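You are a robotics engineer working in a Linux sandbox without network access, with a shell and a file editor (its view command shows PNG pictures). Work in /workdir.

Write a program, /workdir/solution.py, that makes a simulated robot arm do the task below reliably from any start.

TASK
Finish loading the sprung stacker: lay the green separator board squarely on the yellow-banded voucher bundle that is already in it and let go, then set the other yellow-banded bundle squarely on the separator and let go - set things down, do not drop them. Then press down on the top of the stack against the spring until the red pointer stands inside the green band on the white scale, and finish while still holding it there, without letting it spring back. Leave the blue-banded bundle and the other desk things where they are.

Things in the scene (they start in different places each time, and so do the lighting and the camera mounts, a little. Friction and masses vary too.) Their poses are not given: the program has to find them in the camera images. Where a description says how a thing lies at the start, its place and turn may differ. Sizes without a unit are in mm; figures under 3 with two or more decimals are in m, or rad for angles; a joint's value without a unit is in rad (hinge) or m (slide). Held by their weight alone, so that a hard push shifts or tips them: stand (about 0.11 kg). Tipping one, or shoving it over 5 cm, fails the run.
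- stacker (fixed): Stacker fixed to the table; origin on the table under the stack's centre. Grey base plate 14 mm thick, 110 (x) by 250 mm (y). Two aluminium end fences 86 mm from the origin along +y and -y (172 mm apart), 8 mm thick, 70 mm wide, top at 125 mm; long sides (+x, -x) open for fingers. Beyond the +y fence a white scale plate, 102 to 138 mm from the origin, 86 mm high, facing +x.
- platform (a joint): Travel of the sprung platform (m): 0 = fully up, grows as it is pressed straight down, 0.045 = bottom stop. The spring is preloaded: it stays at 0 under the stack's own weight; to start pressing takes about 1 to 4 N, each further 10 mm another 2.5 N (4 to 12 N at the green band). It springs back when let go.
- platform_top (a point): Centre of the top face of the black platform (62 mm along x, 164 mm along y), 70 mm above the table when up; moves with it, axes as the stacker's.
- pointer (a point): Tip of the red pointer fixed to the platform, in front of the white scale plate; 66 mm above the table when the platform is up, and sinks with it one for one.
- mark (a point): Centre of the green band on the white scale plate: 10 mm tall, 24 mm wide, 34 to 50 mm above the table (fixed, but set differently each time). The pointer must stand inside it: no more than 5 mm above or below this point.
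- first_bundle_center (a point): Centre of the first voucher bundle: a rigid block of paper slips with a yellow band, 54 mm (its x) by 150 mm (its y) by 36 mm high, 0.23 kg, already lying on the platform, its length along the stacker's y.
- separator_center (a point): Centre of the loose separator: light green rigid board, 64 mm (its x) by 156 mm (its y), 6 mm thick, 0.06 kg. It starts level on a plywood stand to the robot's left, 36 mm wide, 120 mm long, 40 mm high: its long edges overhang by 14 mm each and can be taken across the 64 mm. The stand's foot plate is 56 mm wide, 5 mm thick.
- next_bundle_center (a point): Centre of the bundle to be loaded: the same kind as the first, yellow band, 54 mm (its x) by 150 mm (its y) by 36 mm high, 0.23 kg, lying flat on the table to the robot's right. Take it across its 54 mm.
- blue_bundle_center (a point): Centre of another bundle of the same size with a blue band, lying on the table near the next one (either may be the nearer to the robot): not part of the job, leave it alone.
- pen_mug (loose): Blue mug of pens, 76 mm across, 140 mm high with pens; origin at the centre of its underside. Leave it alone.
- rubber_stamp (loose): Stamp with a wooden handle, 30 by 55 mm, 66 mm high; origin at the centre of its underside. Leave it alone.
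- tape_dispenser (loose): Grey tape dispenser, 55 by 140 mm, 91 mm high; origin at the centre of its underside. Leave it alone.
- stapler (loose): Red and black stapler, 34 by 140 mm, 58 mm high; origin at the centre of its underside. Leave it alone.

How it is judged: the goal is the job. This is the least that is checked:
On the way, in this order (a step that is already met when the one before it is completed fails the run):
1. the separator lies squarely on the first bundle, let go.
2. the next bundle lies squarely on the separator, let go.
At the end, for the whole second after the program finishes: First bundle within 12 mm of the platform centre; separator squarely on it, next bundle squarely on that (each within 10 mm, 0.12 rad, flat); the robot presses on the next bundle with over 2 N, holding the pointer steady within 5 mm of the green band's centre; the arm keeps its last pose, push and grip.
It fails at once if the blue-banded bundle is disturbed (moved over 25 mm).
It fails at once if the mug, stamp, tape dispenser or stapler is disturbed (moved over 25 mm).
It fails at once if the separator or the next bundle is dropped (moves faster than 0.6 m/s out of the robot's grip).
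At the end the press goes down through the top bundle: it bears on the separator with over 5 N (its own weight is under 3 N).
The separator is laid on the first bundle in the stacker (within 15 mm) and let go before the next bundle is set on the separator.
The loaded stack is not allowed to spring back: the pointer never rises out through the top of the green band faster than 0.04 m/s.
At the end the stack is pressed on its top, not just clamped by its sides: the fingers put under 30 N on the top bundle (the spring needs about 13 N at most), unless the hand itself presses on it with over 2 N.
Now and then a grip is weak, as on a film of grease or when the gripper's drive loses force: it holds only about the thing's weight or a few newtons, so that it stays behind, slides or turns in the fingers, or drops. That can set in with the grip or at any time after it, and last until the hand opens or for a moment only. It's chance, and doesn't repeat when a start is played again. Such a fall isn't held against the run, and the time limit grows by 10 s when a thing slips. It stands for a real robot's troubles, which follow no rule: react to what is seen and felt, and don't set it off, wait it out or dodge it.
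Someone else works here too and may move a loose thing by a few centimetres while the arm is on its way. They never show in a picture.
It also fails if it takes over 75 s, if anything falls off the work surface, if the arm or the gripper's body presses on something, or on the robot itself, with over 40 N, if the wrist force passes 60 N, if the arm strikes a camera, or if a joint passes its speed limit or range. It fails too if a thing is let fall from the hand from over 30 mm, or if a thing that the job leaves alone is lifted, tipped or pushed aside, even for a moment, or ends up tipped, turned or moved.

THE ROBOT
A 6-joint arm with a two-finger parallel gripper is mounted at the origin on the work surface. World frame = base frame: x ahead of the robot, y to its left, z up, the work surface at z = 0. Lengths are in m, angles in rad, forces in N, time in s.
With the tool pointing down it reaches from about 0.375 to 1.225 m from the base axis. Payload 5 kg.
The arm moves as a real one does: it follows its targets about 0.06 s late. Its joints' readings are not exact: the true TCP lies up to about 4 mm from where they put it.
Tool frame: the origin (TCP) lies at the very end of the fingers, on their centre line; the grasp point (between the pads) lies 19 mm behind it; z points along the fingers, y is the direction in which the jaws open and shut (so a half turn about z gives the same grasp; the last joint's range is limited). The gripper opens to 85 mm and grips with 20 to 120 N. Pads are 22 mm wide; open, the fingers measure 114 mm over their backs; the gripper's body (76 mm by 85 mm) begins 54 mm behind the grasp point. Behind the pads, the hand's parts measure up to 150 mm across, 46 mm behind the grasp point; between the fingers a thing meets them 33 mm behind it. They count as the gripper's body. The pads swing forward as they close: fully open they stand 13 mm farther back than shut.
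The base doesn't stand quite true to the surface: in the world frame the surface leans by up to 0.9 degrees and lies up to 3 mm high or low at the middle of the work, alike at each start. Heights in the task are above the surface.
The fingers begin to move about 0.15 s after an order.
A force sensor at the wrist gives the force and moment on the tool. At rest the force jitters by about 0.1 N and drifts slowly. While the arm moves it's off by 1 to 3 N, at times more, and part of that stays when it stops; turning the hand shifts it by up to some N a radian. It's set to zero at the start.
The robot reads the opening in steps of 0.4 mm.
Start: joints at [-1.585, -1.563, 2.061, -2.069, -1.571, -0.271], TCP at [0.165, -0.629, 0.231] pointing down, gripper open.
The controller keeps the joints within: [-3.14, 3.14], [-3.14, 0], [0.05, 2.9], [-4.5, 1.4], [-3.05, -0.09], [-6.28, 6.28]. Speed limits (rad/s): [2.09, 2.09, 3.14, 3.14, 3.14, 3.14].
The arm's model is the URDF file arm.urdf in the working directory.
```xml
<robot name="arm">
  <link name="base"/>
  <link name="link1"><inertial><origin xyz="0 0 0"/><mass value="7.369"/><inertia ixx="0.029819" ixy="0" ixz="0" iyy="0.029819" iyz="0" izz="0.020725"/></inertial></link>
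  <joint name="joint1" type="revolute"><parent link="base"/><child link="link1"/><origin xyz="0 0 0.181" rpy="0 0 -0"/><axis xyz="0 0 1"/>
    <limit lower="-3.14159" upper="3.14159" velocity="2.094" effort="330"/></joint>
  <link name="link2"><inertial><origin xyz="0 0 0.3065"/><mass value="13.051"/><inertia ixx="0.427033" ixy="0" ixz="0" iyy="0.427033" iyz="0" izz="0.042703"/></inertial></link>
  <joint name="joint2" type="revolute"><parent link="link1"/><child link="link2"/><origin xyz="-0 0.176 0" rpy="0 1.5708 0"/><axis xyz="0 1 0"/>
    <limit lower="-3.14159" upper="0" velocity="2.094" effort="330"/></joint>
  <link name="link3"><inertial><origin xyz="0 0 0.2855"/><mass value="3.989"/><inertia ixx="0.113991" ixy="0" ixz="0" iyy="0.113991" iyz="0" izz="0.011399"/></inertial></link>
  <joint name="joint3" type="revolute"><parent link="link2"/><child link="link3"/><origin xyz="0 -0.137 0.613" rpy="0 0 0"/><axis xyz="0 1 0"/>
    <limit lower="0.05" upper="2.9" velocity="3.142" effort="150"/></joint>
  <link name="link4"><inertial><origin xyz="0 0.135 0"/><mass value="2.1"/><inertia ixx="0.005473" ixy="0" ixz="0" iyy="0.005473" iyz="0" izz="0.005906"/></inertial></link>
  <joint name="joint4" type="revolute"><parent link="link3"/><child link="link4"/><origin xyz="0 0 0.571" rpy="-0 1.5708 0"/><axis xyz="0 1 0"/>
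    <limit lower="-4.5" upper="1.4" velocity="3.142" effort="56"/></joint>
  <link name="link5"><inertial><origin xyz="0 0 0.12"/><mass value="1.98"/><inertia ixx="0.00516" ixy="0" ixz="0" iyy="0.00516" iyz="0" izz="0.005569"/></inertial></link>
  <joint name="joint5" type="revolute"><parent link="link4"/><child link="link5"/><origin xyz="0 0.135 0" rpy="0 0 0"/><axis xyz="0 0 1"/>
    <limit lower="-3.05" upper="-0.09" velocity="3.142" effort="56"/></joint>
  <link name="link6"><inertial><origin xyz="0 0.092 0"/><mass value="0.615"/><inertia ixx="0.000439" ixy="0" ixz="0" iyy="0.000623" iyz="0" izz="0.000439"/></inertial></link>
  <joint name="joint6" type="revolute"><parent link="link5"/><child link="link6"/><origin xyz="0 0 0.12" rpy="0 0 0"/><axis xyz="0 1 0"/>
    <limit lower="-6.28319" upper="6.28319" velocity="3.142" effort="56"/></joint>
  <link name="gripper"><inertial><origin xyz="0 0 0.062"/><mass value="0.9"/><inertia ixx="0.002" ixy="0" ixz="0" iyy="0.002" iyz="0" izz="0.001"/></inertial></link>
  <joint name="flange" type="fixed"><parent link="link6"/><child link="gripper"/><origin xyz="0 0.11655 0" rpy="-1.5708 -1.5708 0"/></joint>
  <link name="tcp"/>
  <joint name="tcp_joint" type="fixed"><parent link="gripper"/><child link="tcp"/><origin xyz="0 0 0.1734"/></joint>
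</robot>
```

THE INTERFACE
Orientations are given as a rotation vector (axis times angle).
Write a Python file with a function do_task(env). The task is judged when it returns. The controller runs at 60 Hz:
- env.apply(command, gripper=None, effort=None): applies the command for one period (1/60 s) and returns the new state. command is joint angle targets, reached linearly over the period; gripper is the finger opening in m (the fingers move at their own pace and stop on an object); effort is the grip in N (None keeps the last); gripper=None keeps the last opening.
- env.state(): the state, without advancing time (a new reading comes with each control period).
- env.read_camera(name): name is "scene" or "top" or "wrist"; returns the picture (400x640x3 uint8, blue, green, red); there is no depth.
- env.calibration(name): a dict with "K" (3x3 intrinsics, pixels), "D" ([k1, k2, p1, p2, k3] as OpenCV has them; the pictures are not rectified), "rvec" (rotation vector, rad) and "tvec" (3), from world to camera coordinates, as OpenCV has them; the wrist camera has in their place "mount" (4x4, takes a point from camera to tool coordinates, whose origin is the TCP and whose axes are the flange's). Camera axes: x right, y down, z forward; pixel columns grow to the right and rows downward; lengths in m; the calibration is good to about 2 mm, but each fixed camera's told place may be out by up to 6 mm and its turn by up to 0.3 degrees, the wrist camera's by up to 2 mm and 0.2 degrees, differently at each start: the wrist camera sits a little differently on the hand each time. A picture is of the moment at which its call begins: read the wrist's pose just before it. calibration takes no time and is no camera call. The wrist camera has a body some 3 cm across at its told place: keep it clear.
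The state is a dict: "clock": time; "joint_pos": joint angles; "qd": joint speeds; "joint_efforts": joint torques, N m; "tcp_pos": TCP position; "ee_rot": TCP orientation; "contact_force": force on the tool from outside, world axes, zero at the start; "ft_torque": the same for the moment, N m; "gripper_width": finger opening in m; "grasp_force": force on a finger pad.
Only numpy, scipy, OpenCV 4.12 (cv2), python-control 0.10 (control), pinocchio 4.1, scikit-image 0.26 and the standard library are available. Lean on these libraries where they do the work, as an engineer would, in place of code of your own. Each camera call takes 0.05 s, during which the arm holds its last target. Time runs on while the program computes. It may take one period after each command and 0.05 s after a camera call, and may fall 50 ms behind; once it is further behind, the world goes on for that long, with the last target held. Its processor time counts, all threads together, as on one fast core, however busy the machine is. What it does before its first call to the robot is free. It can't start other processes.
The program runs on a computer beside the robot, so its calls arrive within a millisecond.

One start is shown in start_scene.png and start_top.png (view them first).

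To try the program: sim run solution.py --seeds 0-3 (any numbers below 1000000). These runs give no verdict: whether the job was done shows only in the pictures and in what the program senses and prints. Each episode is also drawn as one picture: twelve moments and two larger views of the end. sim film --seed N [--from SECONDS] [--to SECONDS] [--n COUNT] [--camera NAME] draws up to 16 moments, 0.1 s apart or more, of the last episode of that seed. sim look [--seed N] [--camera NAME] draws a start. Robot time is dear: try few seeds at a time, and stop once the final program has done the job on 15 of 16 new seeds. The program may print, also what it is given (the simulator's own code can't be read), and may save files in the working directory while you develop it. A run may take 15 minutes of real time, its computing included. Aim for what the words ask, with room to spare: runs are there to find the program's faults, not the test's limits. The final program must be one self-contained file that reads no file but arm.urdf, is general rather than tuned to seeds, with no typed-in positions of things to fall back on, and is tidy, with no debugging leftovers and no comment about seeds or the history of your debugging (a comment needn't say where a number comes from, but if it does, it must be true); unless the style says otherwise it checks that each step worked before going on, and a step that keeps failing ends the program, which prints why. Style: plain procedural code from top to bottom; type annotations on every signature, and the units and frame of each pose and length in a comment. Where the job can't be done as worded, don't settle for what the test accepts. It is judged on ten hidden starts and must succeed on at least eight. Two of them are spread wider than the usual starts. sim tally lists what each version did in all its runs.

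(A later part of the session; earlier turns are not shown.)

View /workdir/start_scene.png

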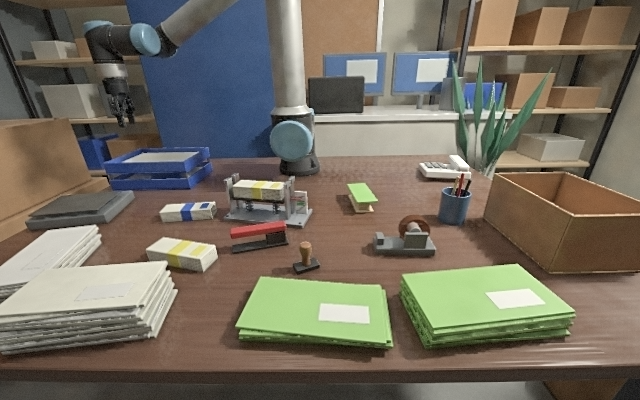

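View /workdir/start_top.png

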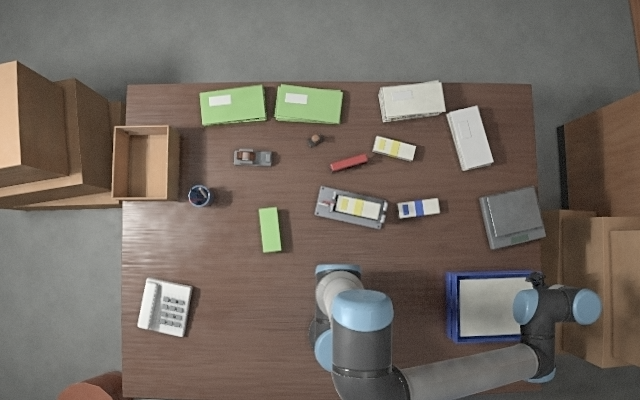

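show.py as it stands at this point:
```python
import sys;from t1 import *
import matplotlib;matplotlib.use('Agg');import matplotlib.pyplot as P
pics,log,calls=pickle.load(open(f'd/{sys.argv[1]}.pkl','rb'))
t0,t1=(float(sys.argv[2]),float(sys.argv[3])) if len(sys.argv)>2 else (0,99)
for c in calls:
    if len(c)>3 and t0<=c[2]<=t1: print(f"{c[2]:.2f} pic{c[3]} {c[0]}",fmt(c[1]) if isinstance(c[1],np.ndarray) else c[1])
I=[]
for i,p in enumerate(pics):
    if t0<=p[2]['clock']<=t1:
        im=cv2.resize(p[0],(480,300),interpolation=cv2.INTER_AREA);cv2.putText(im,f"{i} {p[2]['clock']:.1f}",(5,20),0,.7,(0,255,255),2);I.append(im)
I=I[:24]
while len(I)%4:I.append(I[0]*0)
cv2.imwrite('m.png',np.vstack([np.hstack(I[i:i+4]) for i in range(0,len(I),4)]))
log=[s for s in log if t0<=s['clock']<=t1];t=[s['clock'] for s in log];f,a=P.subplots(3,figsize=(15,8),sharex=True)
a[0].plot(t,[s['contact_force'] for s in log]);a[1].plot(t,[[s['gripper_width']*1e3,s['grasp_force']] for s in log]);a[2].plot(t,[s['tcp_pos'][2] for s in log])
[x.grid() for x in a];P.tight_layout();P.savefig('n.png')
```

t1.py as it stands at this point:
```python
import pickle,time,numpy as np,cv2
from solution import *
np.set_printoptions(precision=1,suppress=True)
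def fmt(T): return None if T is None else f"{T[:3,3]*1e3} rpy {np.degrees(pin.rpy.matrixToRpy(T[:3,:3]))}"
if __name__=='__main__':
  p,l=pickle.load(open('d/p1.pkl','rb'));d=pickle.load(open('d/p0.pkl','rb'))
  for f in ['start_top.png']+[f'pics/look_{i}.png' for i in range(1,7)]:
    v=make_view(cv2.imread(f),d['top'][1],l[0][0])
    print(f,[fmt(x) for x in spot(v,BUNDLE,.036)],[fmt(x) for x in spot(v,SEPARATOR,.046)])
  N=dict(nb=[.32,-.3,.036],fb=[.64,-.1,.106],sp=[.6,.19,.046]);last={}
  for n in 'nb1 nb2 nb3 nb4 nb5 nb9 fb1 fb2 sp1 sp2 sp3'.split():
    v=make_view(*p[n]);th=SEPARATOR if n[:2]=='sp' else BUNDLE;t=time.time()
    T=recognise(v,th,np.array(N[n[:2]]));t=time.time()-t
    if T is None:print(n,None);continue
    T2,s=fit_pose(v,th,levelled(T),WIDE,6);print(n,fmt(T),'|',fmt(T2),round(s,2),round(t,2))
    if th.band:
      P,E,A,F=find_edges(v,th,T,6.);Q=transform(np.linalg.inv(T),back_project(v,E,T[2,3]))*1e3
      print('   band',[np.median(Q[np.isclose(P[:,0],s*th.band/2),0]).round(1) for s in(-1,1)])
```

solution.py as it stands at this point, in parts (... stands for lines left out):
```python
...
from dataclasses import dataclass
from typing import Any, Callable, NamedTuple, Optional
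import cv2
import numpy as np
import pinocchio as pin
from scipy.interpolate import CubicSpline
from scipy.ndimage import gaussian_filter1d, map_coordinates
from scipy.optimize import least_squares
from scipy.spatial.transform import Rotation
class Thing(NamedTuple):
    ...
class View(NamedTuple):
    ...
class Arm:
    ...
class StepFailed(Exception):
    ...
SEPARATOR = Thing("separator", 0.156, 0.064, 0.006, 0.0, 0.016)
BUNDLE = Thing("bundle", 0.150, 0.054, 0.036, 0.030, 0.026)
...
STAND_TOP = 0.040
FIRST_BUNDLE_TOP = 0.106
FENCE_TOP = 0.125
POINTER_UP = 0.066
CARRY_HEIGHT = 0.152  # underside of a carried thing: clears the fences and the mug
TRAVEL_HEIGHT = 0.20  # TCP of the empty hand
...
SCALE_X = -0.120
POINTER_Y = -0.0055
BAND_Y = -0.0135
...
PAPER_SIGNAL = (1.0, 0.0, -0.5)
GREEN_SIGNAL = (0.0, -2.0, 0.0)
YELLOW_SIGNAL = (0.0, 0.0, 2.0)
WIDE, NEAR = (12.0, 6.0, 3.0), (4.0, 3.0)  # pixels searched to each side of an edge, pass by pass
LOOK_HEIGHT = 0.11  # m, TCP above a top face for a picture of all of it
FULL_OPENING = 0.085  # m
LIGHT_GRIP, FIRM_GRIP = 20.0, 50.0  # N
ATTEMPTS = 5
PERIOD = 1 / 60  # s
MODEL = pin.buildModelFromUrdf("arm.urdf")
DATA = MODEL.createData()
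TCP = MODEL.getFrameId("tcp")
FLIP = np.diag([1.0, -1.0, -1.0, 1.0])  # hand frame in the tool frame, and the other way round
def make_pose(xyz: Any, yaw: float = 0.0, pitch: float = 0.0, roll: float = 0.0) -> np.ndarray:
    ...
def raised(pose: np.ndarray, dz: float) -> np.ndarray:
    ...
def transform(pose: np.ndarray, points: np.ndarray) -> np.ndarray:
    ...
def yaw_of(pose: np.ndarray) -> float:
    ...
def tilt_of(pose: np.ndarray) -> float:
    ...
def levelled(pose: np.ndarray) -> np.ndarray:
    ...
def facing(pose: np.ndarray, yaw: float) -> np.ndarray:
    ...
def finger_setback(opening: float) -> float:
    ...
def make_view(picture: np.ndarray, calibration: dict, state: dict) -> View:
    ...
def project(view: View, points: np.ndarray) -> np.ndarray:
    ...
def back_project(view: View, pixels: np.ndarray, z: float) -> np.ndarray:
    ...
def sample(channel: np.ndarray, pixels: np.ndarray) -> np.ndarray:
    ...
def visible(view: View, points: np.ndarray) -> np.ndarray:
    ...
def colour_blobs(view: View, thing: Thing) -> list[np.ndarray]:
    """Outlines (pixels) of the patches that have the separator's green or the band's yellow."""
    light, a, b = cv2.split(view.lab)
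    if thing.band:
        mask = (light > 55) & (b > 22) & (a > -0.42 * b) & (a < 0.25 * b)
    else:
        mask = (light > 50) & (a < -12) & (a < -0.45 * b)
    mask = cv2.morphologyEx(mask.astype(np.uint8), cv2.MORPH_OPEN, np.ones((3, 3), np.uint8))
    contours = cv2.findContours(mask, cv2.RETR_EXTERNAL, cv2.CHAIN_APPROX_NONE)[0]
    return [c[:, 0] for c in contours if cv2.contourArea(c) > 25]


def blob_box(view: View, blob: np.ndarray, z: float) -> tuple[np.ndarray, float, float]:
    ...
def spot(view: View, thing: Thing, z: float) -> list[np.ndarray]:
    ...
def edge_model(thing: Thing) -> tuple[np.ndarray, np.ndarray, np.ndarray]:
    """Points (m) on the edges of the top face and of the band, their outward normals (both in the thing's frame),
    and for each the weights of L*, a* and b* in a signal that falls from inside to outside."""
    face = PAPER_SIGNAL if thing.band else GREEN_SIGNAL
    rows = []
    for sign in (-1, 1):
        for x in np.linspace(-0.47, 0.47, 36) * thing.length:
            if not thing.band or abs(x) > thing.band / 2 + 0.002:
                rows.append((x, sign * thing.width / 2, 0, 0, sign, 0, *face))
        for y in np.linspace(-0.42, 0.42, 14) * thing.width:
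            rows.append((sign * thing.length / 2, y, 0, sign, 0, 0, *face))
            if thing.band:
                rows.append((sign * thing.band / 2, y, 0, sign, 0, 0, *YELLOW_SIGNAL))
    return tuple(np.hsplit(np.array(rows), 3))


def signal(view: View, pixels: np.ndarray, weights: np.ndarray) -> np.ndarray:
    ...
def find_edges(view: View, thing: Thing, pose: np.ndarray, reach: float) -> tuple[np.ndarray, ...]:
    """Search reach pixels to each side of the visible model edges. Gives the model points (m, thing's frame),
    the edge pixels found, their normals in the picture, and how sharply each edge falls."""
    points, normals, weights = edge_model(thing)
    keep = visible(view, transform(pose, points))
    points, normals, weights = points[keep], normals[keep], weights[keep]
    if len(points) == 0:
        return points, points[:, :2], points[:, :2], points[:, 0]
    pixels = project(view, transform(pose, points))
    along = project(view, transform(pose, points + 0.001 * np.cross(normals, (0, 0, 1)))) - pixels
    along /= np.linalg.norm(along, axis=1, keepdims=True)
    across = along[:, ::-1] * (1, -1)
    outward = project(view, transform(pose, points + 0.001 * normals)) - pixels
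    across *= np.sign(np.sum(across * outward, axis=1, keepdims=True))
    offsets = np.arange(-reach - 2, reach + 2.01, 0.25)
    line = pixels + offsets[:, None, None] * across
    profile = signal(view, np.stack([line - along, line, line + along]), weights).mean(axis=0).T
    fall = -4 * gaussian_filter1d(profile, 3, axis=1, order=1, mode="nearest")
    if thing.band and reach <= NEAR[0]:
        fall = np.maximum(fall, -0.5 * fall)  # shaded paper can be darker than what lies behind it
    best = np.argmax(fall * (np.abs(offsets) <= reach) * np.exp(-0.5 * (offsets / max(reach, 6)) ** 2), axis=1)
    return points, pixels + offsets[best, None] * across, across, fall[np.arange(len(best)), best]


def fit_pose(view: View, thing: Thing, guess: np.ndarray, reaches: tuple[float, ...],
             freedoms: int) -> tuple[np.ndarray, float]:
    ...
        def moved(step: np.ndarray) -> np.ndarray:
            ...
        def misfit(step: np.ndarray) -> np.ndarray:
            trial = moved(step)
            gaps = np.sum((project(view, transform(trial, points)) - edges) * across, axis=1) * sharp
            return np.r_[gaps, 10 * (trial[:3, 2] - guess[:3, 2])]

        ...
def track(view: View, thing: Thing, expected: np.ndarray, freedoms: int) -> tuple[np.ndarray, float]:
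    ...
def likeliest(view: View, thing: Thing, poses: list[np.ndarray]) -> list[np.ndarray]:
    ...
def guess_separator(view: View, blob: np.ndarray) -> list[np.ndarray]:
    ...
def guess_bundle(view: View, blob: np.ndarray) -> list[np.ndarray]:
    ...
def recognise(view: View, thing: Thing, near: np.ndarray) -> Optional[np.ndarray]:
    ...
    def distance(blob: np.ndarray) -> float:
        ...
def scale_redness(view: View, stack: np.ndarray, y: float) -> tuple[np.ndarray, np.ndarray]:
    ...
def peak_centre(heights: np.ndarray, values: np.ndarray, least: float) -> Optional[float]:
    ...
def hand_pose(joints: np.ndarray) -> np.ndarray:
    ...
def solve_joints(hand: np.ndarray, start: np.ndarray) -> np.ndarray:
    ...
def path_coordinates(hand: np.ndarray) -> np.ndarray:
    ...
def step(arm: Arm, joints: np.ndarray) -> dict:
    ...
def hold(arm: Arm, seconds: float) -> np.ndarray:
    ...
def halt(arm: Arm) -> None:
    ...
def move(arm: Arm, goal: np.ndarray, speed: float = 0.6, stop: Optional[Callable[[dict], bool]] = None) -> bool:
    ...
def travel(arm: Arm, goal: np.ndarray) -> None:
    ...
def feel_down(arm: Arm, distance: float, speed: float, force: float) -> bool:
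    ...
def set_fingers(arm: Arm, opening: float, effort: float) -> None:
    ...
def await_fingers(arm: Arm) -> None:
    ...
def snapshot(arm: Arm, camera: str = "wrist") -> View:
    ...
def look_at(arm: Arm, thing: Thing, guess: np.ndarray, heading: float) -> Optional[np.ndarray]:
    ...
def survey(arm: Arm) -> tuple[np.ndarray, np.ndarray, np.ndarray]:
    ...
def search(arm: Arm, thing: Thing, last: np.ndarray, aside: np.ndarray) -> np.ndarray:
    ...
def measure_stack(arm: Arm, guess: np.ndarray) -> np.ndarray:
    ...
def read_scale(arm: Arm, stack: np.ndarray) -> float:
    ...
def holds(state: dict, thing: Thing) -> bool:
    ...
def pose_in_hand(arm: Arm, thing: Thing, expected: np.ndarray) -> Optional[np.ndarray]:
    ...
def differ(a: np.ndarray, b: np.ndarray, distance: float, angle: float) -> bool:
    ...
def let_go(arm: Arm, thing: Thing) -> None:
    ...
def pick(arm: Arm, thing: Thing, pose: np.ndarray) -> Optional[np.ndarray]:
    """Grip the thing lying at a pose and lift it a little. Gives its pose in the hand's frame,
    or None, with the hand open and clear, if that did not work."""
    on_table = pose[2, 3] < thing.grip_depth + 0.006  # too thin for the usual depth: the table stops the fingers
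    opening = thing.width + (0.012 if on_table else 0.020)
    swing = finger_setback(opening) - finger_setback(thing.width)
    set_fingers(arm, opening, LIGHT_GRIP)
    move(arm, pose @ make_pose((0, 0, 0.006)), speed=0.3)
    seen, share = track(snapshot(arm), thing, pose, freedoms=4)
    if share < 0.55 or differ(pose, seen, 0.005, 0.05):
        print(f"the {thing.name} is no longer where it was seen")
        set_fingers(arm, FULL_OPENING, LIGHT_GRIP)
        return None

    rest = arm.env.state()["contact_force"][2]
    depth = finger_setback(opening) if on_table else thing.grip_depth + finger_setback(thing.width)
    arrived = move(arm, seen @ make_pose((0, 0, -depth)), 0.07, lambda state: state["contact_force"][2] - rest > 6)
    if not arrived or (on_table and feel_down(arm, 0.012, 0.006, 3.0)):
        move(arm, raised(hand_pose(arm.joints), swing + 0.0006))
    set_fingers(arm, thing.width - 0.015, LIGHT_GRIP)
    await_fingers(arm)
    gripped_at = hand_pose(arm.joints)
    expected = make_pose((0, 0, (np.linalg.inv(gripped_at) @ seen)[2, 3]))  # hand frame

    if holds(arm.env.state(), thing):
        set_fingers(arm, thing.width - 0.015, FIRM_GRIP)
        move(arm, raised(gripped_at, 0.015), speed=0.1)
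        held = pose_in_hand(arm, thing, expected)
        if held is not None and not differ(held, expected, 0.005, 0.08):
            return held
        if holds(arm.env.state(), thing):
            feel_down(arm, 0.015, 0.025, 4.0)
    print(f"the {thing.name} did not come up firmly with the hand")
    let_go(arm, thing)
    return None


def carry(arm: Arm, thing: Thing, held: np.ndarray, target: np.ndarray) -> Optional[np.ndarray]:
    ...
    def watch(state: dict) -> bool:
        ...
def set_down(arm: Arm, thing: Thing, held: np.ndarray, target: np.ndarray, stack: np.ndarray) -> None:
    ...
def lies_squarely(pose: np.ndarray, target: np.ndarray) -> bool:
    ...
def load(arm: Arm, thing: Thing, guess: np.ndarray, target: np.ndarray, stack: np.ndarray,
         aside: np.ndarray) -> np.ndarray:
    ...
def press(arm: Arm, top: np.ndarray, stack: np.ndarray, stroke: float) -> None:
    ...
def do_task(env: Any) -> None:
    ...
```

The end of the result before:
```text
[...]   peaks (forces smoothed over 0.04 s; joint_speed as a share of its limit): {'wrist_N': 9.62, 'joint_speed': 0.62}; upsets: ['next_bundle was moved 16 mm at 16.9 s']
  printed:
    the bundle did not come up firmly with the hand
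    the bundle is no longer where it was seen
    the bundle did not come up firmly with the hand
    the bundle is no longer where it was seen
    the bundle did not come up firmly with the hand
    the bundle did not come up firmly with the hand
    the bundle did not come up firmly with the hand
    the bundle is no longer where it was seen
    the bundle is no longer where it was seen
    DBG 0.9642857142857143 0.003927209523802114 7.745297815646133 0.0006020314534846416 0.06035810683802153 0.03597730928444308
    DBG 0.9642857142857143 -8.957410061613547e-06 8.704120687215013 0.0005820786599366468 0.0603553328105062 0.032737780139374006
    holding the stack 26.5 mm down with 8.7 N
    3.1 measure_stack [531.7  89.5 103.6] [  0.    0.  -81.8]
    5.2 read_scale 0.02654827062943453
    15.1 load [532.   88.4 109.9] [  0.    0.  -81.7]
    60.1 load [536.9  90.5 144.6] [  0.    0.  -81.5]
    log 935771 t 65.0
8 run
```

```bash
cd /workdir; sed -i "s/        if s.hook: g,f/        if s.log and s.log[-1]['clock']>70: raise StepFailed('harness time cap')\n        if s.hook: g,f/" harness.txt; python3 show.py 935771 16 50; cp m.png m1.png; python3 show.py 346129 16 42;  python3 - <<'E'
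from t1 import *
pics,log,calls=pickle.load(open('d/917126.pkl','rb'))
v=make_view(*pics[0][:3])
for th in(BUNDLE,SEPARATOR):
  for b in colour_blobs(v,th): T,l,w=blob_box(v,b,.036);print(th.name,b.mean(0),fmt(T),l,w,v.lab[int(b[:,1].mean()),int(b[:,0].mean())])
cv2.imwrite('n.png',cv2.resize(pics[0][0],None,fx=2,fy=2))
E
```

View /workdir/m1.png

View /workdir/n.png

```text
17.77 pic11 look_at [ 468.5 -375.4   35.3] rpy [  0.    0.  -95.8]
20.53 pic13 pose_in_hand [-0.3  1.5 29.4] rpy [-0.  -0.5 -0.1]
20.53 pic13 pick [-0.3  1.5 29.4] rpy [-0.  -0.5 -0.1]
23.12 pic13 carry None
23.32 pic14 pose_in_hand [-0.5  1.3 29. ] rpy [-0.  -0.4  0.1]
25.07 pic14 feel_down True
25.27 pic15 pose_in_hand [-0.6  1.4 29. ] rpy [-0.  -0.8  0. ]
26.08 pic15 set_down None
26.95 pic16 look_at [531.8  88.5 151.2] rpy [  0.8   6.  -81.9]
29.77 pic18 pose_in_hand [ 0.1  1.5 27. ] rpy [-0.  -6.2 -0.2]
30.62 pic18 feel_down True
31.43 pic18 pick None
32.17 pic19 look_at [533.   88.3 151.9] rpy [ -0.8   6.7 -81.5]
33.07 pic20 pick None
33.82 pic21 look_at [533.1  88.3 151.6] rpy [ -1.2   7.1 -81.4]
36.70 pic23 pose_in_hand [-1.3  1.4 23.2] rpy [ 0.  -7.2 -0.3]
37.55 pic23 feel_down True
38.37 pic23 pick None
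39.17 pic24 look_at [533.9  88.8 151.6] rpy [ -1.3   6.1 -81.4]
40.07 pic25 pick None
40.88 pic26 look_at [534.1  88.5 152.4] rpy [ -1.4   6.5 -81.1]
43.67 pic28 pose_in_hand [-1.1  1.4 23.8] rpy [ 0.  -6.2 -0.3]
44.52 pic28 feel_down True
45.34 pic28 pick None
46.14 pic29 look_at [534.9  88.7 151.8] rpy [ -1.2   7.3 -81.1]
49.02 pic31 pose_in_hand [-1.9  1.1 22.4] rpy [-0.  -8.  -0.1]
49.88 pic31 feel_down True
17.62 pic10 look_at [ 520.7 -308.7   32.9] rpy [   0.     0.  -110.2]
20.40 pic12 pose_in_hand [-0.2  0.7 29.6] rpy [-0.  -0.4  0.1]
20.40 pic12 pick [-0.2  0.7 29.6] rpy [-0.  -0.4  0.1]
22.57 pic12 carry None
22.77 pic13 pose_in_hand [-0.3  0.7 29.5] rpy [-0.  -0.4  0. ]
24.52 pic13 feel_down True
24.72 pic14 pose_in_hand [-0.6  0.7 29.2] rpy [-0.  -0.7  0.1]
25.53 pic14 set_down None
26.34 pic15 look_at [675.2  24.5 149.6] rpy [  -0.9    5.9 -101.1]
27.21 pic16 pick None
28.12 pic17 look_at [675.3  24.4 150.2] rpy [  -0.9    6.4 -101.1]
29.02 pic18 pick None
29.87 pic19 look_at [675.3  24.5 149.6] rpy [  -1.5    6.3 -101.1]
32.84 pic21 pose_in_hand [-0.4  0.5 27.9] rpy [-0.  -5.7  1.6]
33.69 pic21 feel_down True
34.51 pic21 pick None
35.39 pic22 look_at [676.5  24.3 149.9] rpy [   0.6    6.3 -101.3]
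38.19 pic24 pose_in_hand [-0.1  0.5 26.6] rpy [-0.  -5.2  0.1]
39.04 pic24 feel_down True
39.86 pic24 pick None
40.66 pic25 look_at [677.1  24.5 149. ] rpy [   4.1    5.1 -101.5]
bundle [430.5 245. ] [ 335.2 -358.4   36. ] rpy [   0.     0.  -173.7] 0.0406951267726999 0.01687202350542426 [60.2 -2.5 27.4]
bundle [299.5 173. ] [594.4 125.5  36. ] rpy [  0.   -0.  177.8] 0.02806089651512854 0.01742548517051556 [81.5 -3.9 33.2]
bundle [313.6 174.2] [591.   73.8  36. ] rpy [  0.   -0.  178.4] 0.04992728860909435 0.024889904700730353 [81.2 -3.7 36. ]
separator [222.5 200.1] [490.1 406.7  36. ] rpy [   0.     0.  -170.3] 0.15167339786933373 0.060483126928021144 [ 83.6 -23.7  28.5]
separator [311.1 106.7] [845.5  88.4  36. ] rpy [ 0.  -0.  85.2] 0.23686768946619177 0.12555631504321252 [ 72.2 -19.   23.7]
separator [235.9 106.5] [843.  369.8  36. ] rpy [ 0.  -0.  96.4] 0.23222403383154308 0.12610204897315336 [ 73.1 -20.   24.5]
```

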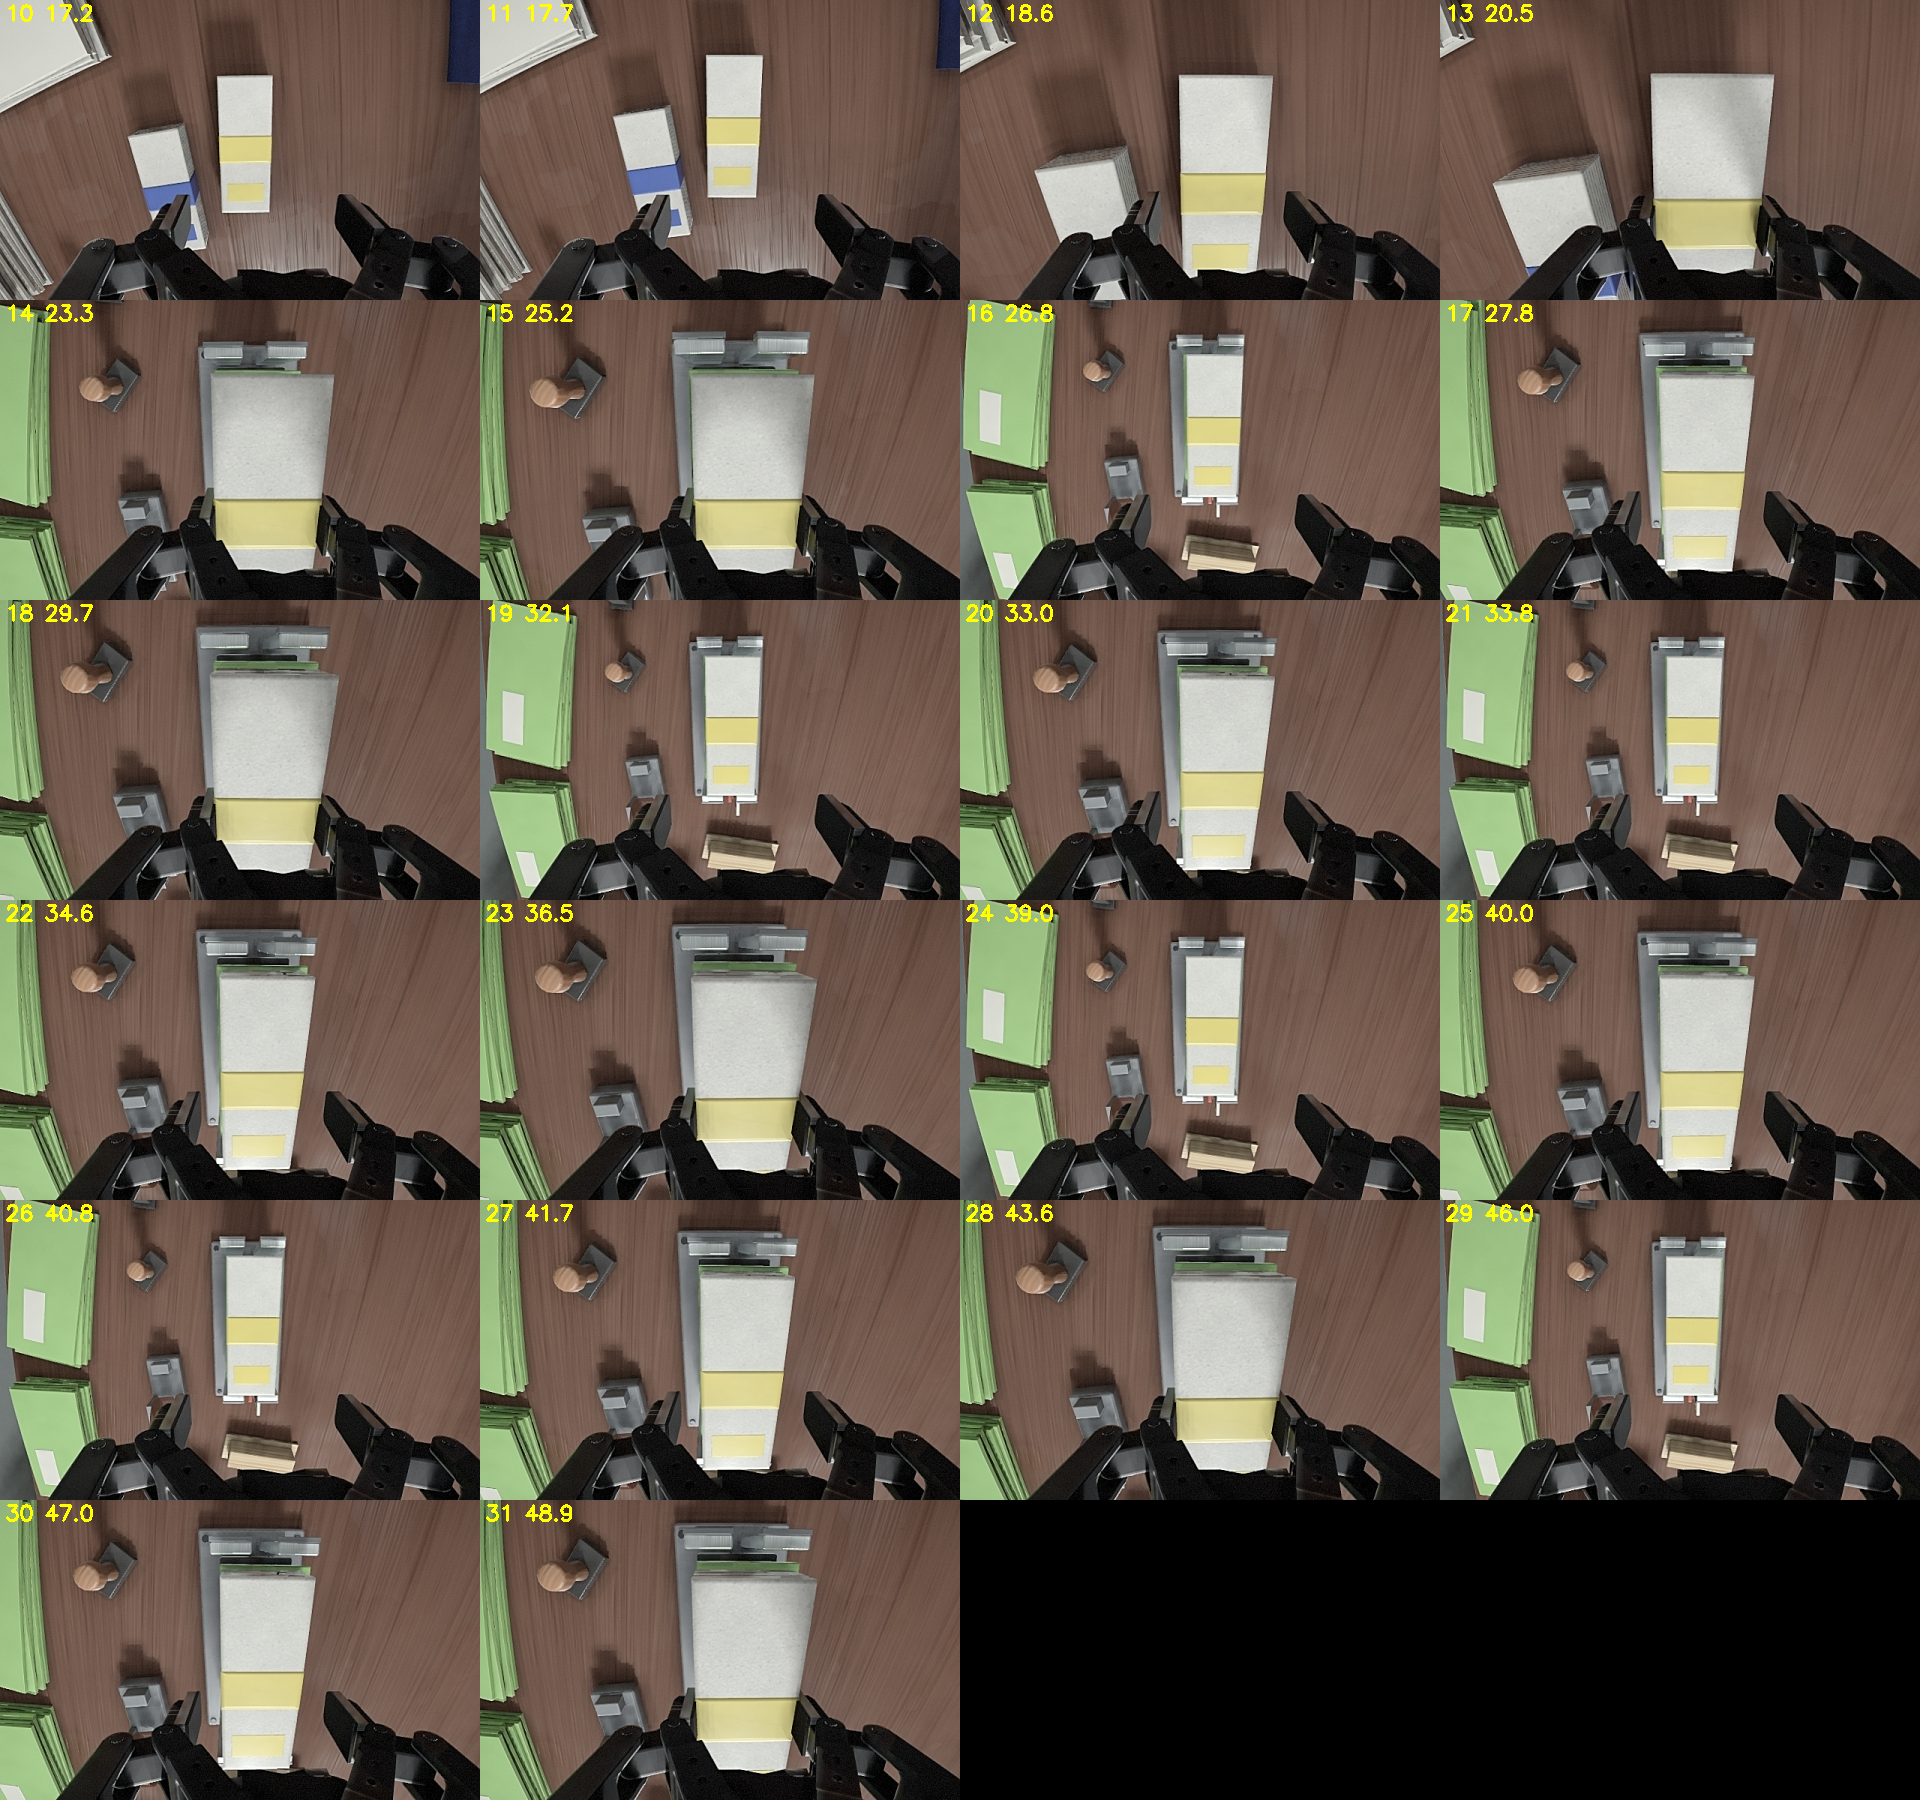

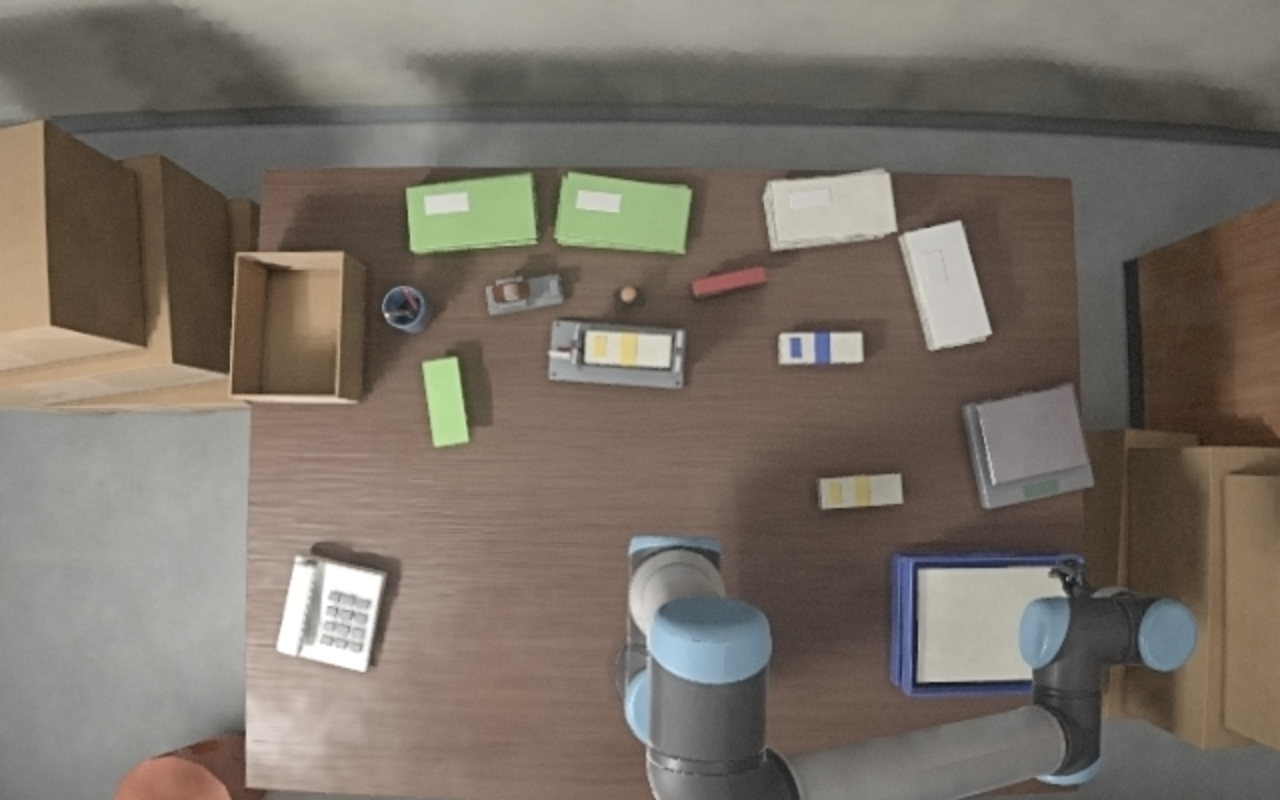

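```bash
cd /workdir; cat > ed.py <<'E'
class Ed:
    def __init__(s): s.s=open('solution.py').read()
    def rep(s,a,b):
        assert s.s.count(a)==1,(s.s.count(a),a)
        s.s=s.s.replace(a,b)
    def between(s,a,b,new):
        i=s.s.index(a);j=s.s.index(b,i);s.s=s.s[:i]+new+s.s[j:]
    def save(s): open('solution.py','w').write(s.s)
E
python3 - <<'E'
from ed import *
e=Ed()
e.between("    if thing.band:\n        mask","    mask = cv2.morph",'''    a, b = a / (light + 16), b / (light + 16)  # the same in light and in shade
    if thing.band:
        mask = (light > 35) & (b > 0.22) & (a > -0.42 * b) & (a < 0.22 * b)
    else:
        mask = (light > 35) & (a < -0.12) & (a < -0.45 * b)
''')
e.rep('''    keep = visible(view, transform(pose, points))
''','''    keep = visible(view, transform(pose, points))
    if thing.band:  # in the stacker, the end that faces away from the camera is seen against a fence as bright as it
        towards_camera = np.sign(transform(np.linalg.inv(pose), view.camera[:3, 3])[0])
        keep &= ~np.isclose(points[:, 0], -towards_camera * thing.length / 2)
''')
e.rep("10 * (trial[:3, 2]","15 * (trial[:3, 2]")
e.rep("0.012 if on_table else 0.020","0.012 if on_table else 0.015")
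e.rep('''    expected = make_pose((0, 0, (np.linalg.inv(gripped_at) @ seen)[2, 3]))  # hand frame

    if holds(arm.env.state(), thing):
''','''    gripped = pose_in_hand(arm, thing, make_pose((0, 0, (np.linalg.inv(gripped_at) @ seen)[2, 3])))

    if gripped is not None:
''')
e.rep("held = pose_in_hand(arm, thing, expected)","held = pose_in_hand(arm, thing, gripped)")
e.rep("differ(held, expected, 0.005, 0.08)","differ(held, gripped, 0.004, 0.07)")
e.save()
E
cat > t4.py <<'E'
from t1 import *
import glob,sys
for f in (sys.argv[1:] or sorted(glob.glob('d/[0-9]*.pkl'))):
  pics,log,calls=pickle.load(open(f,'rb'));print(f)
  v=make_view(*pics[0][:3]);print('  spot',len(spot(v,BUNDLE,.036)),len(spot(v,BUNDLE,.106)),len(spot(v,SEPARATOR,.046)))
  if '220801' in f: continue
  n=0
  for c in calls:
    if c[0]=='load' and len(c)>3:n+=1
    if c[0]=='look_at' and len(c)>3:
      v=make_view(*pics[c[3]][:3]);g=c[4][0];th=SEPARATOR if (n==0 and c[2]>5) else BUNDLE
      T=recognise(v,th,g[:3,3]);
      if T is None: print('  ',c[3],None);continue
      T6,s=fit_pose(v,th,T,WIDE,6);print('  ',c[3],th.name[:3],fmt(facing(T,-1.)),round(track(v,th,T,4)[1],2),'| tilt6 %.1f z %.1f'%(np.degrees(tilt_of(T6)),T6[2,3]*1e3))
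E
python3 t4.py
```

```text
d/220801.pkl
  spot 2 2 1
d/229457.pkl
  spot 2 2 1
   1 bun [469.3  36.4 102.3] rpy [  0.    0.  -96.3] 1.0 | tilt6 1.5 z 102.1
   4 sep [385.8 342.5  43.2] rpy [ 0.  -0.  10.9] 1.0 | tilt6 2.2 z 43.6
   9 sep [469.9  35.3 108.9] rpy [  0.    0.  -96.5] 1.0 | tilt6 2.1 z 109.7
   10 bun [ 616.8 -331.5   35. ] rpy [   0.     0.  -110.5] 1.0 | tilt6 0.9 z 34.8
   15 bun [469.3  35.9 144.9] rpy [  0.    0.  -96.3] 0.98 | tilt6 0.6 z 144.9
d/249628.pkl
  spot 2 2 1
   1 bun [497.3  58.3 108.1] rpy [  -1.2  -12.8 -101.9] 0.8 | tilt6 12.9 z 108.1
   2 bun [497.2  57.5 104.8] rpy [  -0.7  -16.9 -101.9] 0.64 | tilt6 17.3 z 105.1
   5 sep [454.7 375.9  42.8] rpy [ 0.  -0.   4.1] 1.0 | tilt6 1.5 z 43.7
   10 sep [497.5  57.1 108.1] rpy [   0.    0. -102.] 1.0 | tilt6 2.1 z 109.4
   11 bun [ 425.3 -383.1   35. ] rpy [   0.     0.  -100.1] 0.88 | tilt6 0.5 z 35.0
   16 bun [496.9  57.2 151.3] rpy [  -1.5    6.4 -101.8] 0.95 | tilt6 6.3 z 151.0
   18 bun [496.8  57.  152.2] rpy [  -1.1    7.2 -101.7] 0.88 | tilt6 7.2 z 152.1
   21 bun [499.1  57.5 148.1] rpy [  -1.5  -10.7 -102.6] 0.67 | tilt6 14.1 z 145.7
   26 bun [499.1  58.3 163.7] rpy [   4.     4.9 -102. ] 0.62 | tilt6 6.4 z 163.8
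   31 bun [499.2  57.4 147.5] rpy [  -1.6   -8.5 -102.5] 0.84 | tilt6 9.0 z 147.5
d/346129.pkl
  spot 2 2 1
   1 bun [675.4  25.5 101.7] rpy [   0.     0.  -101.4] 0.98 | tilt6 2.0 z 101.5
   4 sep [565.2 342.8  45.6] rpy [ 0.   0.  -3.5] 0.5 | tilt6 2.7 z 44.4
   9 sep [675.7  24.7 108.2] rpy [   0.     0.  -101.2] 1.0 | tilt6 2.0 z 109.2
   10 bun [ 520.7 -308.6   33.2] rpy [   0.     0.  -110.2] 1.0 | tilt6 0.7 z 33.2
   15 bun [675.6  25.2 144.2] rpy [   0.     0.  -101.3] 0.83 | tilt6 1.0 z 144.1
   17 bun [675.   23.9 154.6] rpy [   1.     9.9 -100.9] 0.6 | tilt6 10.0 z 154.6
   19 bun [675.   24.  153.9] rpy [   0.5   11.  -100.9] 0.67 | tilt6 10.6 z 154.2
   22 bun [676.7  24.9 144.5] rpy [   0.     0.  -101.5] 0.9 | tilt6 1.1 z 144.2
   25 bun [677.3  24.9 144.2] rpy [   0.     0.  -101.4] 0.9 | tilt6 1.2 z 144.1
   28 bun [680.2  23.9 143.5] rpy [   0.     0.  -102.9] 0.95 | tilt6 1.8 z 143.2
d/775300.pkl
  spot 2 2 1
   1 bun [587.2 -52.8 104.2] rpy [  0.   0. -87.] 0.98 | tilt6 1.8 z 104.3
   4 sep [559.1 266.2  45.3] rpy [ 0.  -0.  15.6] 1.0 | tilt6 1.6 z 46.0
   9 sep [587.6 -53.6 110.5] rpy [  0.    0.  -86.9] 1.0 | tilt6 1.7 z 111.4
   11 bun [ 542.6 -351.4   36.3] rpy [   0.    0. -117.] 1.0 | tilt6 1.0 z 36.1
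   16 bun [585.6 -49.  146.9] rpy [  0.    0.  -88.2] 0.93 | tilt6 1.1 z 146.7
d/846666.pkl
  spot 2 2 1
   1 bun [606.3 -36.2 103.5] rpy [  0.    0.  -76.5] 1.0 | tilt6 1.2 z 103.1
   4 sep [534.4 257.3  44.8] rpy [ 0.   0.  -1.7] 0.96 | tilt6 1.9 z 44.8
   9 sep [606.8 -36.9 110.3] rpy [  0.    0.  -76.8] 1.0 | tilt6 0.2 z 110.3
   10 bun [ 350.4 -382.7   34.1] rpy [  0.    0.  -74.8] 1.0 | tilt6 0.9 z 34.0
   15 bun [606.3 -36.  146.4] rpy [  0.    0.  -76.5] 0.98 | tilt6 1.3 z 146.4
d/917126.pkl
  spot 2 2 1
d/935771.pkl
  spot 2 2 1
   1 bun [531.8  89.5 104.3] rpy [  0.    0.  -81.8] 0.9 | tilt6 0.8 z 104.2
   4 sep [466.2 349.5  43. ] rpy [ 0.   0.  -1.6] 1.0 | tilt6 1.7 z 44.2
   9 sep [532.   88.4 110. ] rpy [  0.    0.  -81.7] 1.0 | tilt6 2.2 z 110.5
   11 bun [ 468.5 -375.3   35.7] rpy [  0.    0.  -95.8] 0.93 | tilt6 1.8 z 35.6
   16 bun [531.6  89.  146.5] rpy [  0.    0.  -81.8] 0.88 | tilt6 1.2 z 146.4
   19 bun [533.   88.1 154. ] rpy [ -0.    8.4 -81.5] 0.9 | tilt6 8.1 z 153.9
   21 bun [533.1  88.3 152.4] rpy [ -0.9   7.6 -81.5] 0.93 | tilt6 7.6 z 152.3
   24 bun [533.9  88.3 154.8] rpy [ -1.    9.1 -81.4] 0.6 | tilt6 9.0 z 154.8
   26 bun [534.1  88.4 154.4] rpy [ -0.8   7.7 -81.2] 0.86 | tilt6 7.6 z 154.1
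   29 bun [535.   88.7 147.7] rpy [ -0.6 -15.2 -82. ] 0.75 | tilt6 15.3 z 147.8
   32 bun [535.7  88.4 156.7] rpy [  0.3  10.6 -81. ] 0.57 | tilt6 10.6 z 157.0
   35 bun [536.9  90.4 145.2] rpy [  0.    0.  -81.5] 0.76 | tilt6 2.2 z 144.4
   37 bun [537.   90.3 145.9] rpy [  0.    0.  -81.4] 0.86 | tilt6 0.9 z 145.9
   39 bun [536.9  90.4 145.6] rpy [  0.    0.  -81.5] 0.83 | tilt6 0.7 z 145.3
```

```bash
cd /workdir; cat > t5.py <<'E'
from t1 import *
import sys
out=[]
for k,i,th in [('249628',1,BUNDLE),('249628',16,BUNDLE),('935771',19,BUNDLE),('346129',17,BUNDLE),('775300',16,BUNDLE),('346129',4,SEPARATOR)]:
  pics,log,calls=pickle.load(open(f'd/{k}.pkl','rb'));v=make_view(*pics[i][:3])
  T=recognise(v,th,v.tool[:3,3]-[0,0,.11]);print(fmt(T))
  x0,y0=280,40;im=cv2.resize(pics[i][0][y0:y0+260,x0:x0+120],None,fx=4,fy=4,interpolation=cv2.INTER_CUBIC)
  P,E,A,F=find_edges(v,th,T,3.)
  for p,e in zip(project(v,transform(T,P)),E):
    cv2.circle(im,tuple(((p-[x0,y0]+.5)*4).astype(int)),1,(255,0,0),-1);cv2.circle(im,tuple(((e-[x0,y0]+.5)*4).astype(int)),2,(0,0,255),-1)
  out.append(im)
cv2.imwrite('m.png',np.vstack([np.hstack(out[:3]),np.hstack(out[3:])]))
E
python3 t5.py
```

View /workdir/m.png

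```text
[497.3  58.3 108.1] rpy [  -1.2  -12.8 -101.9]
[496.9  57.2 151.3] rpy [  -1.5    6.4 -101.8]
[533.   88.1 154. ] rpy [ -0.    8.4 -81.5]
[675.   23.9 154.6] rpy [   1.     9.9 -100.9]
[585.6 -49.  146.9] rpy [  0.    0.  -88.2]
[565.2 342.8  45.6] rpy [  0.   -0.  176.5]
```

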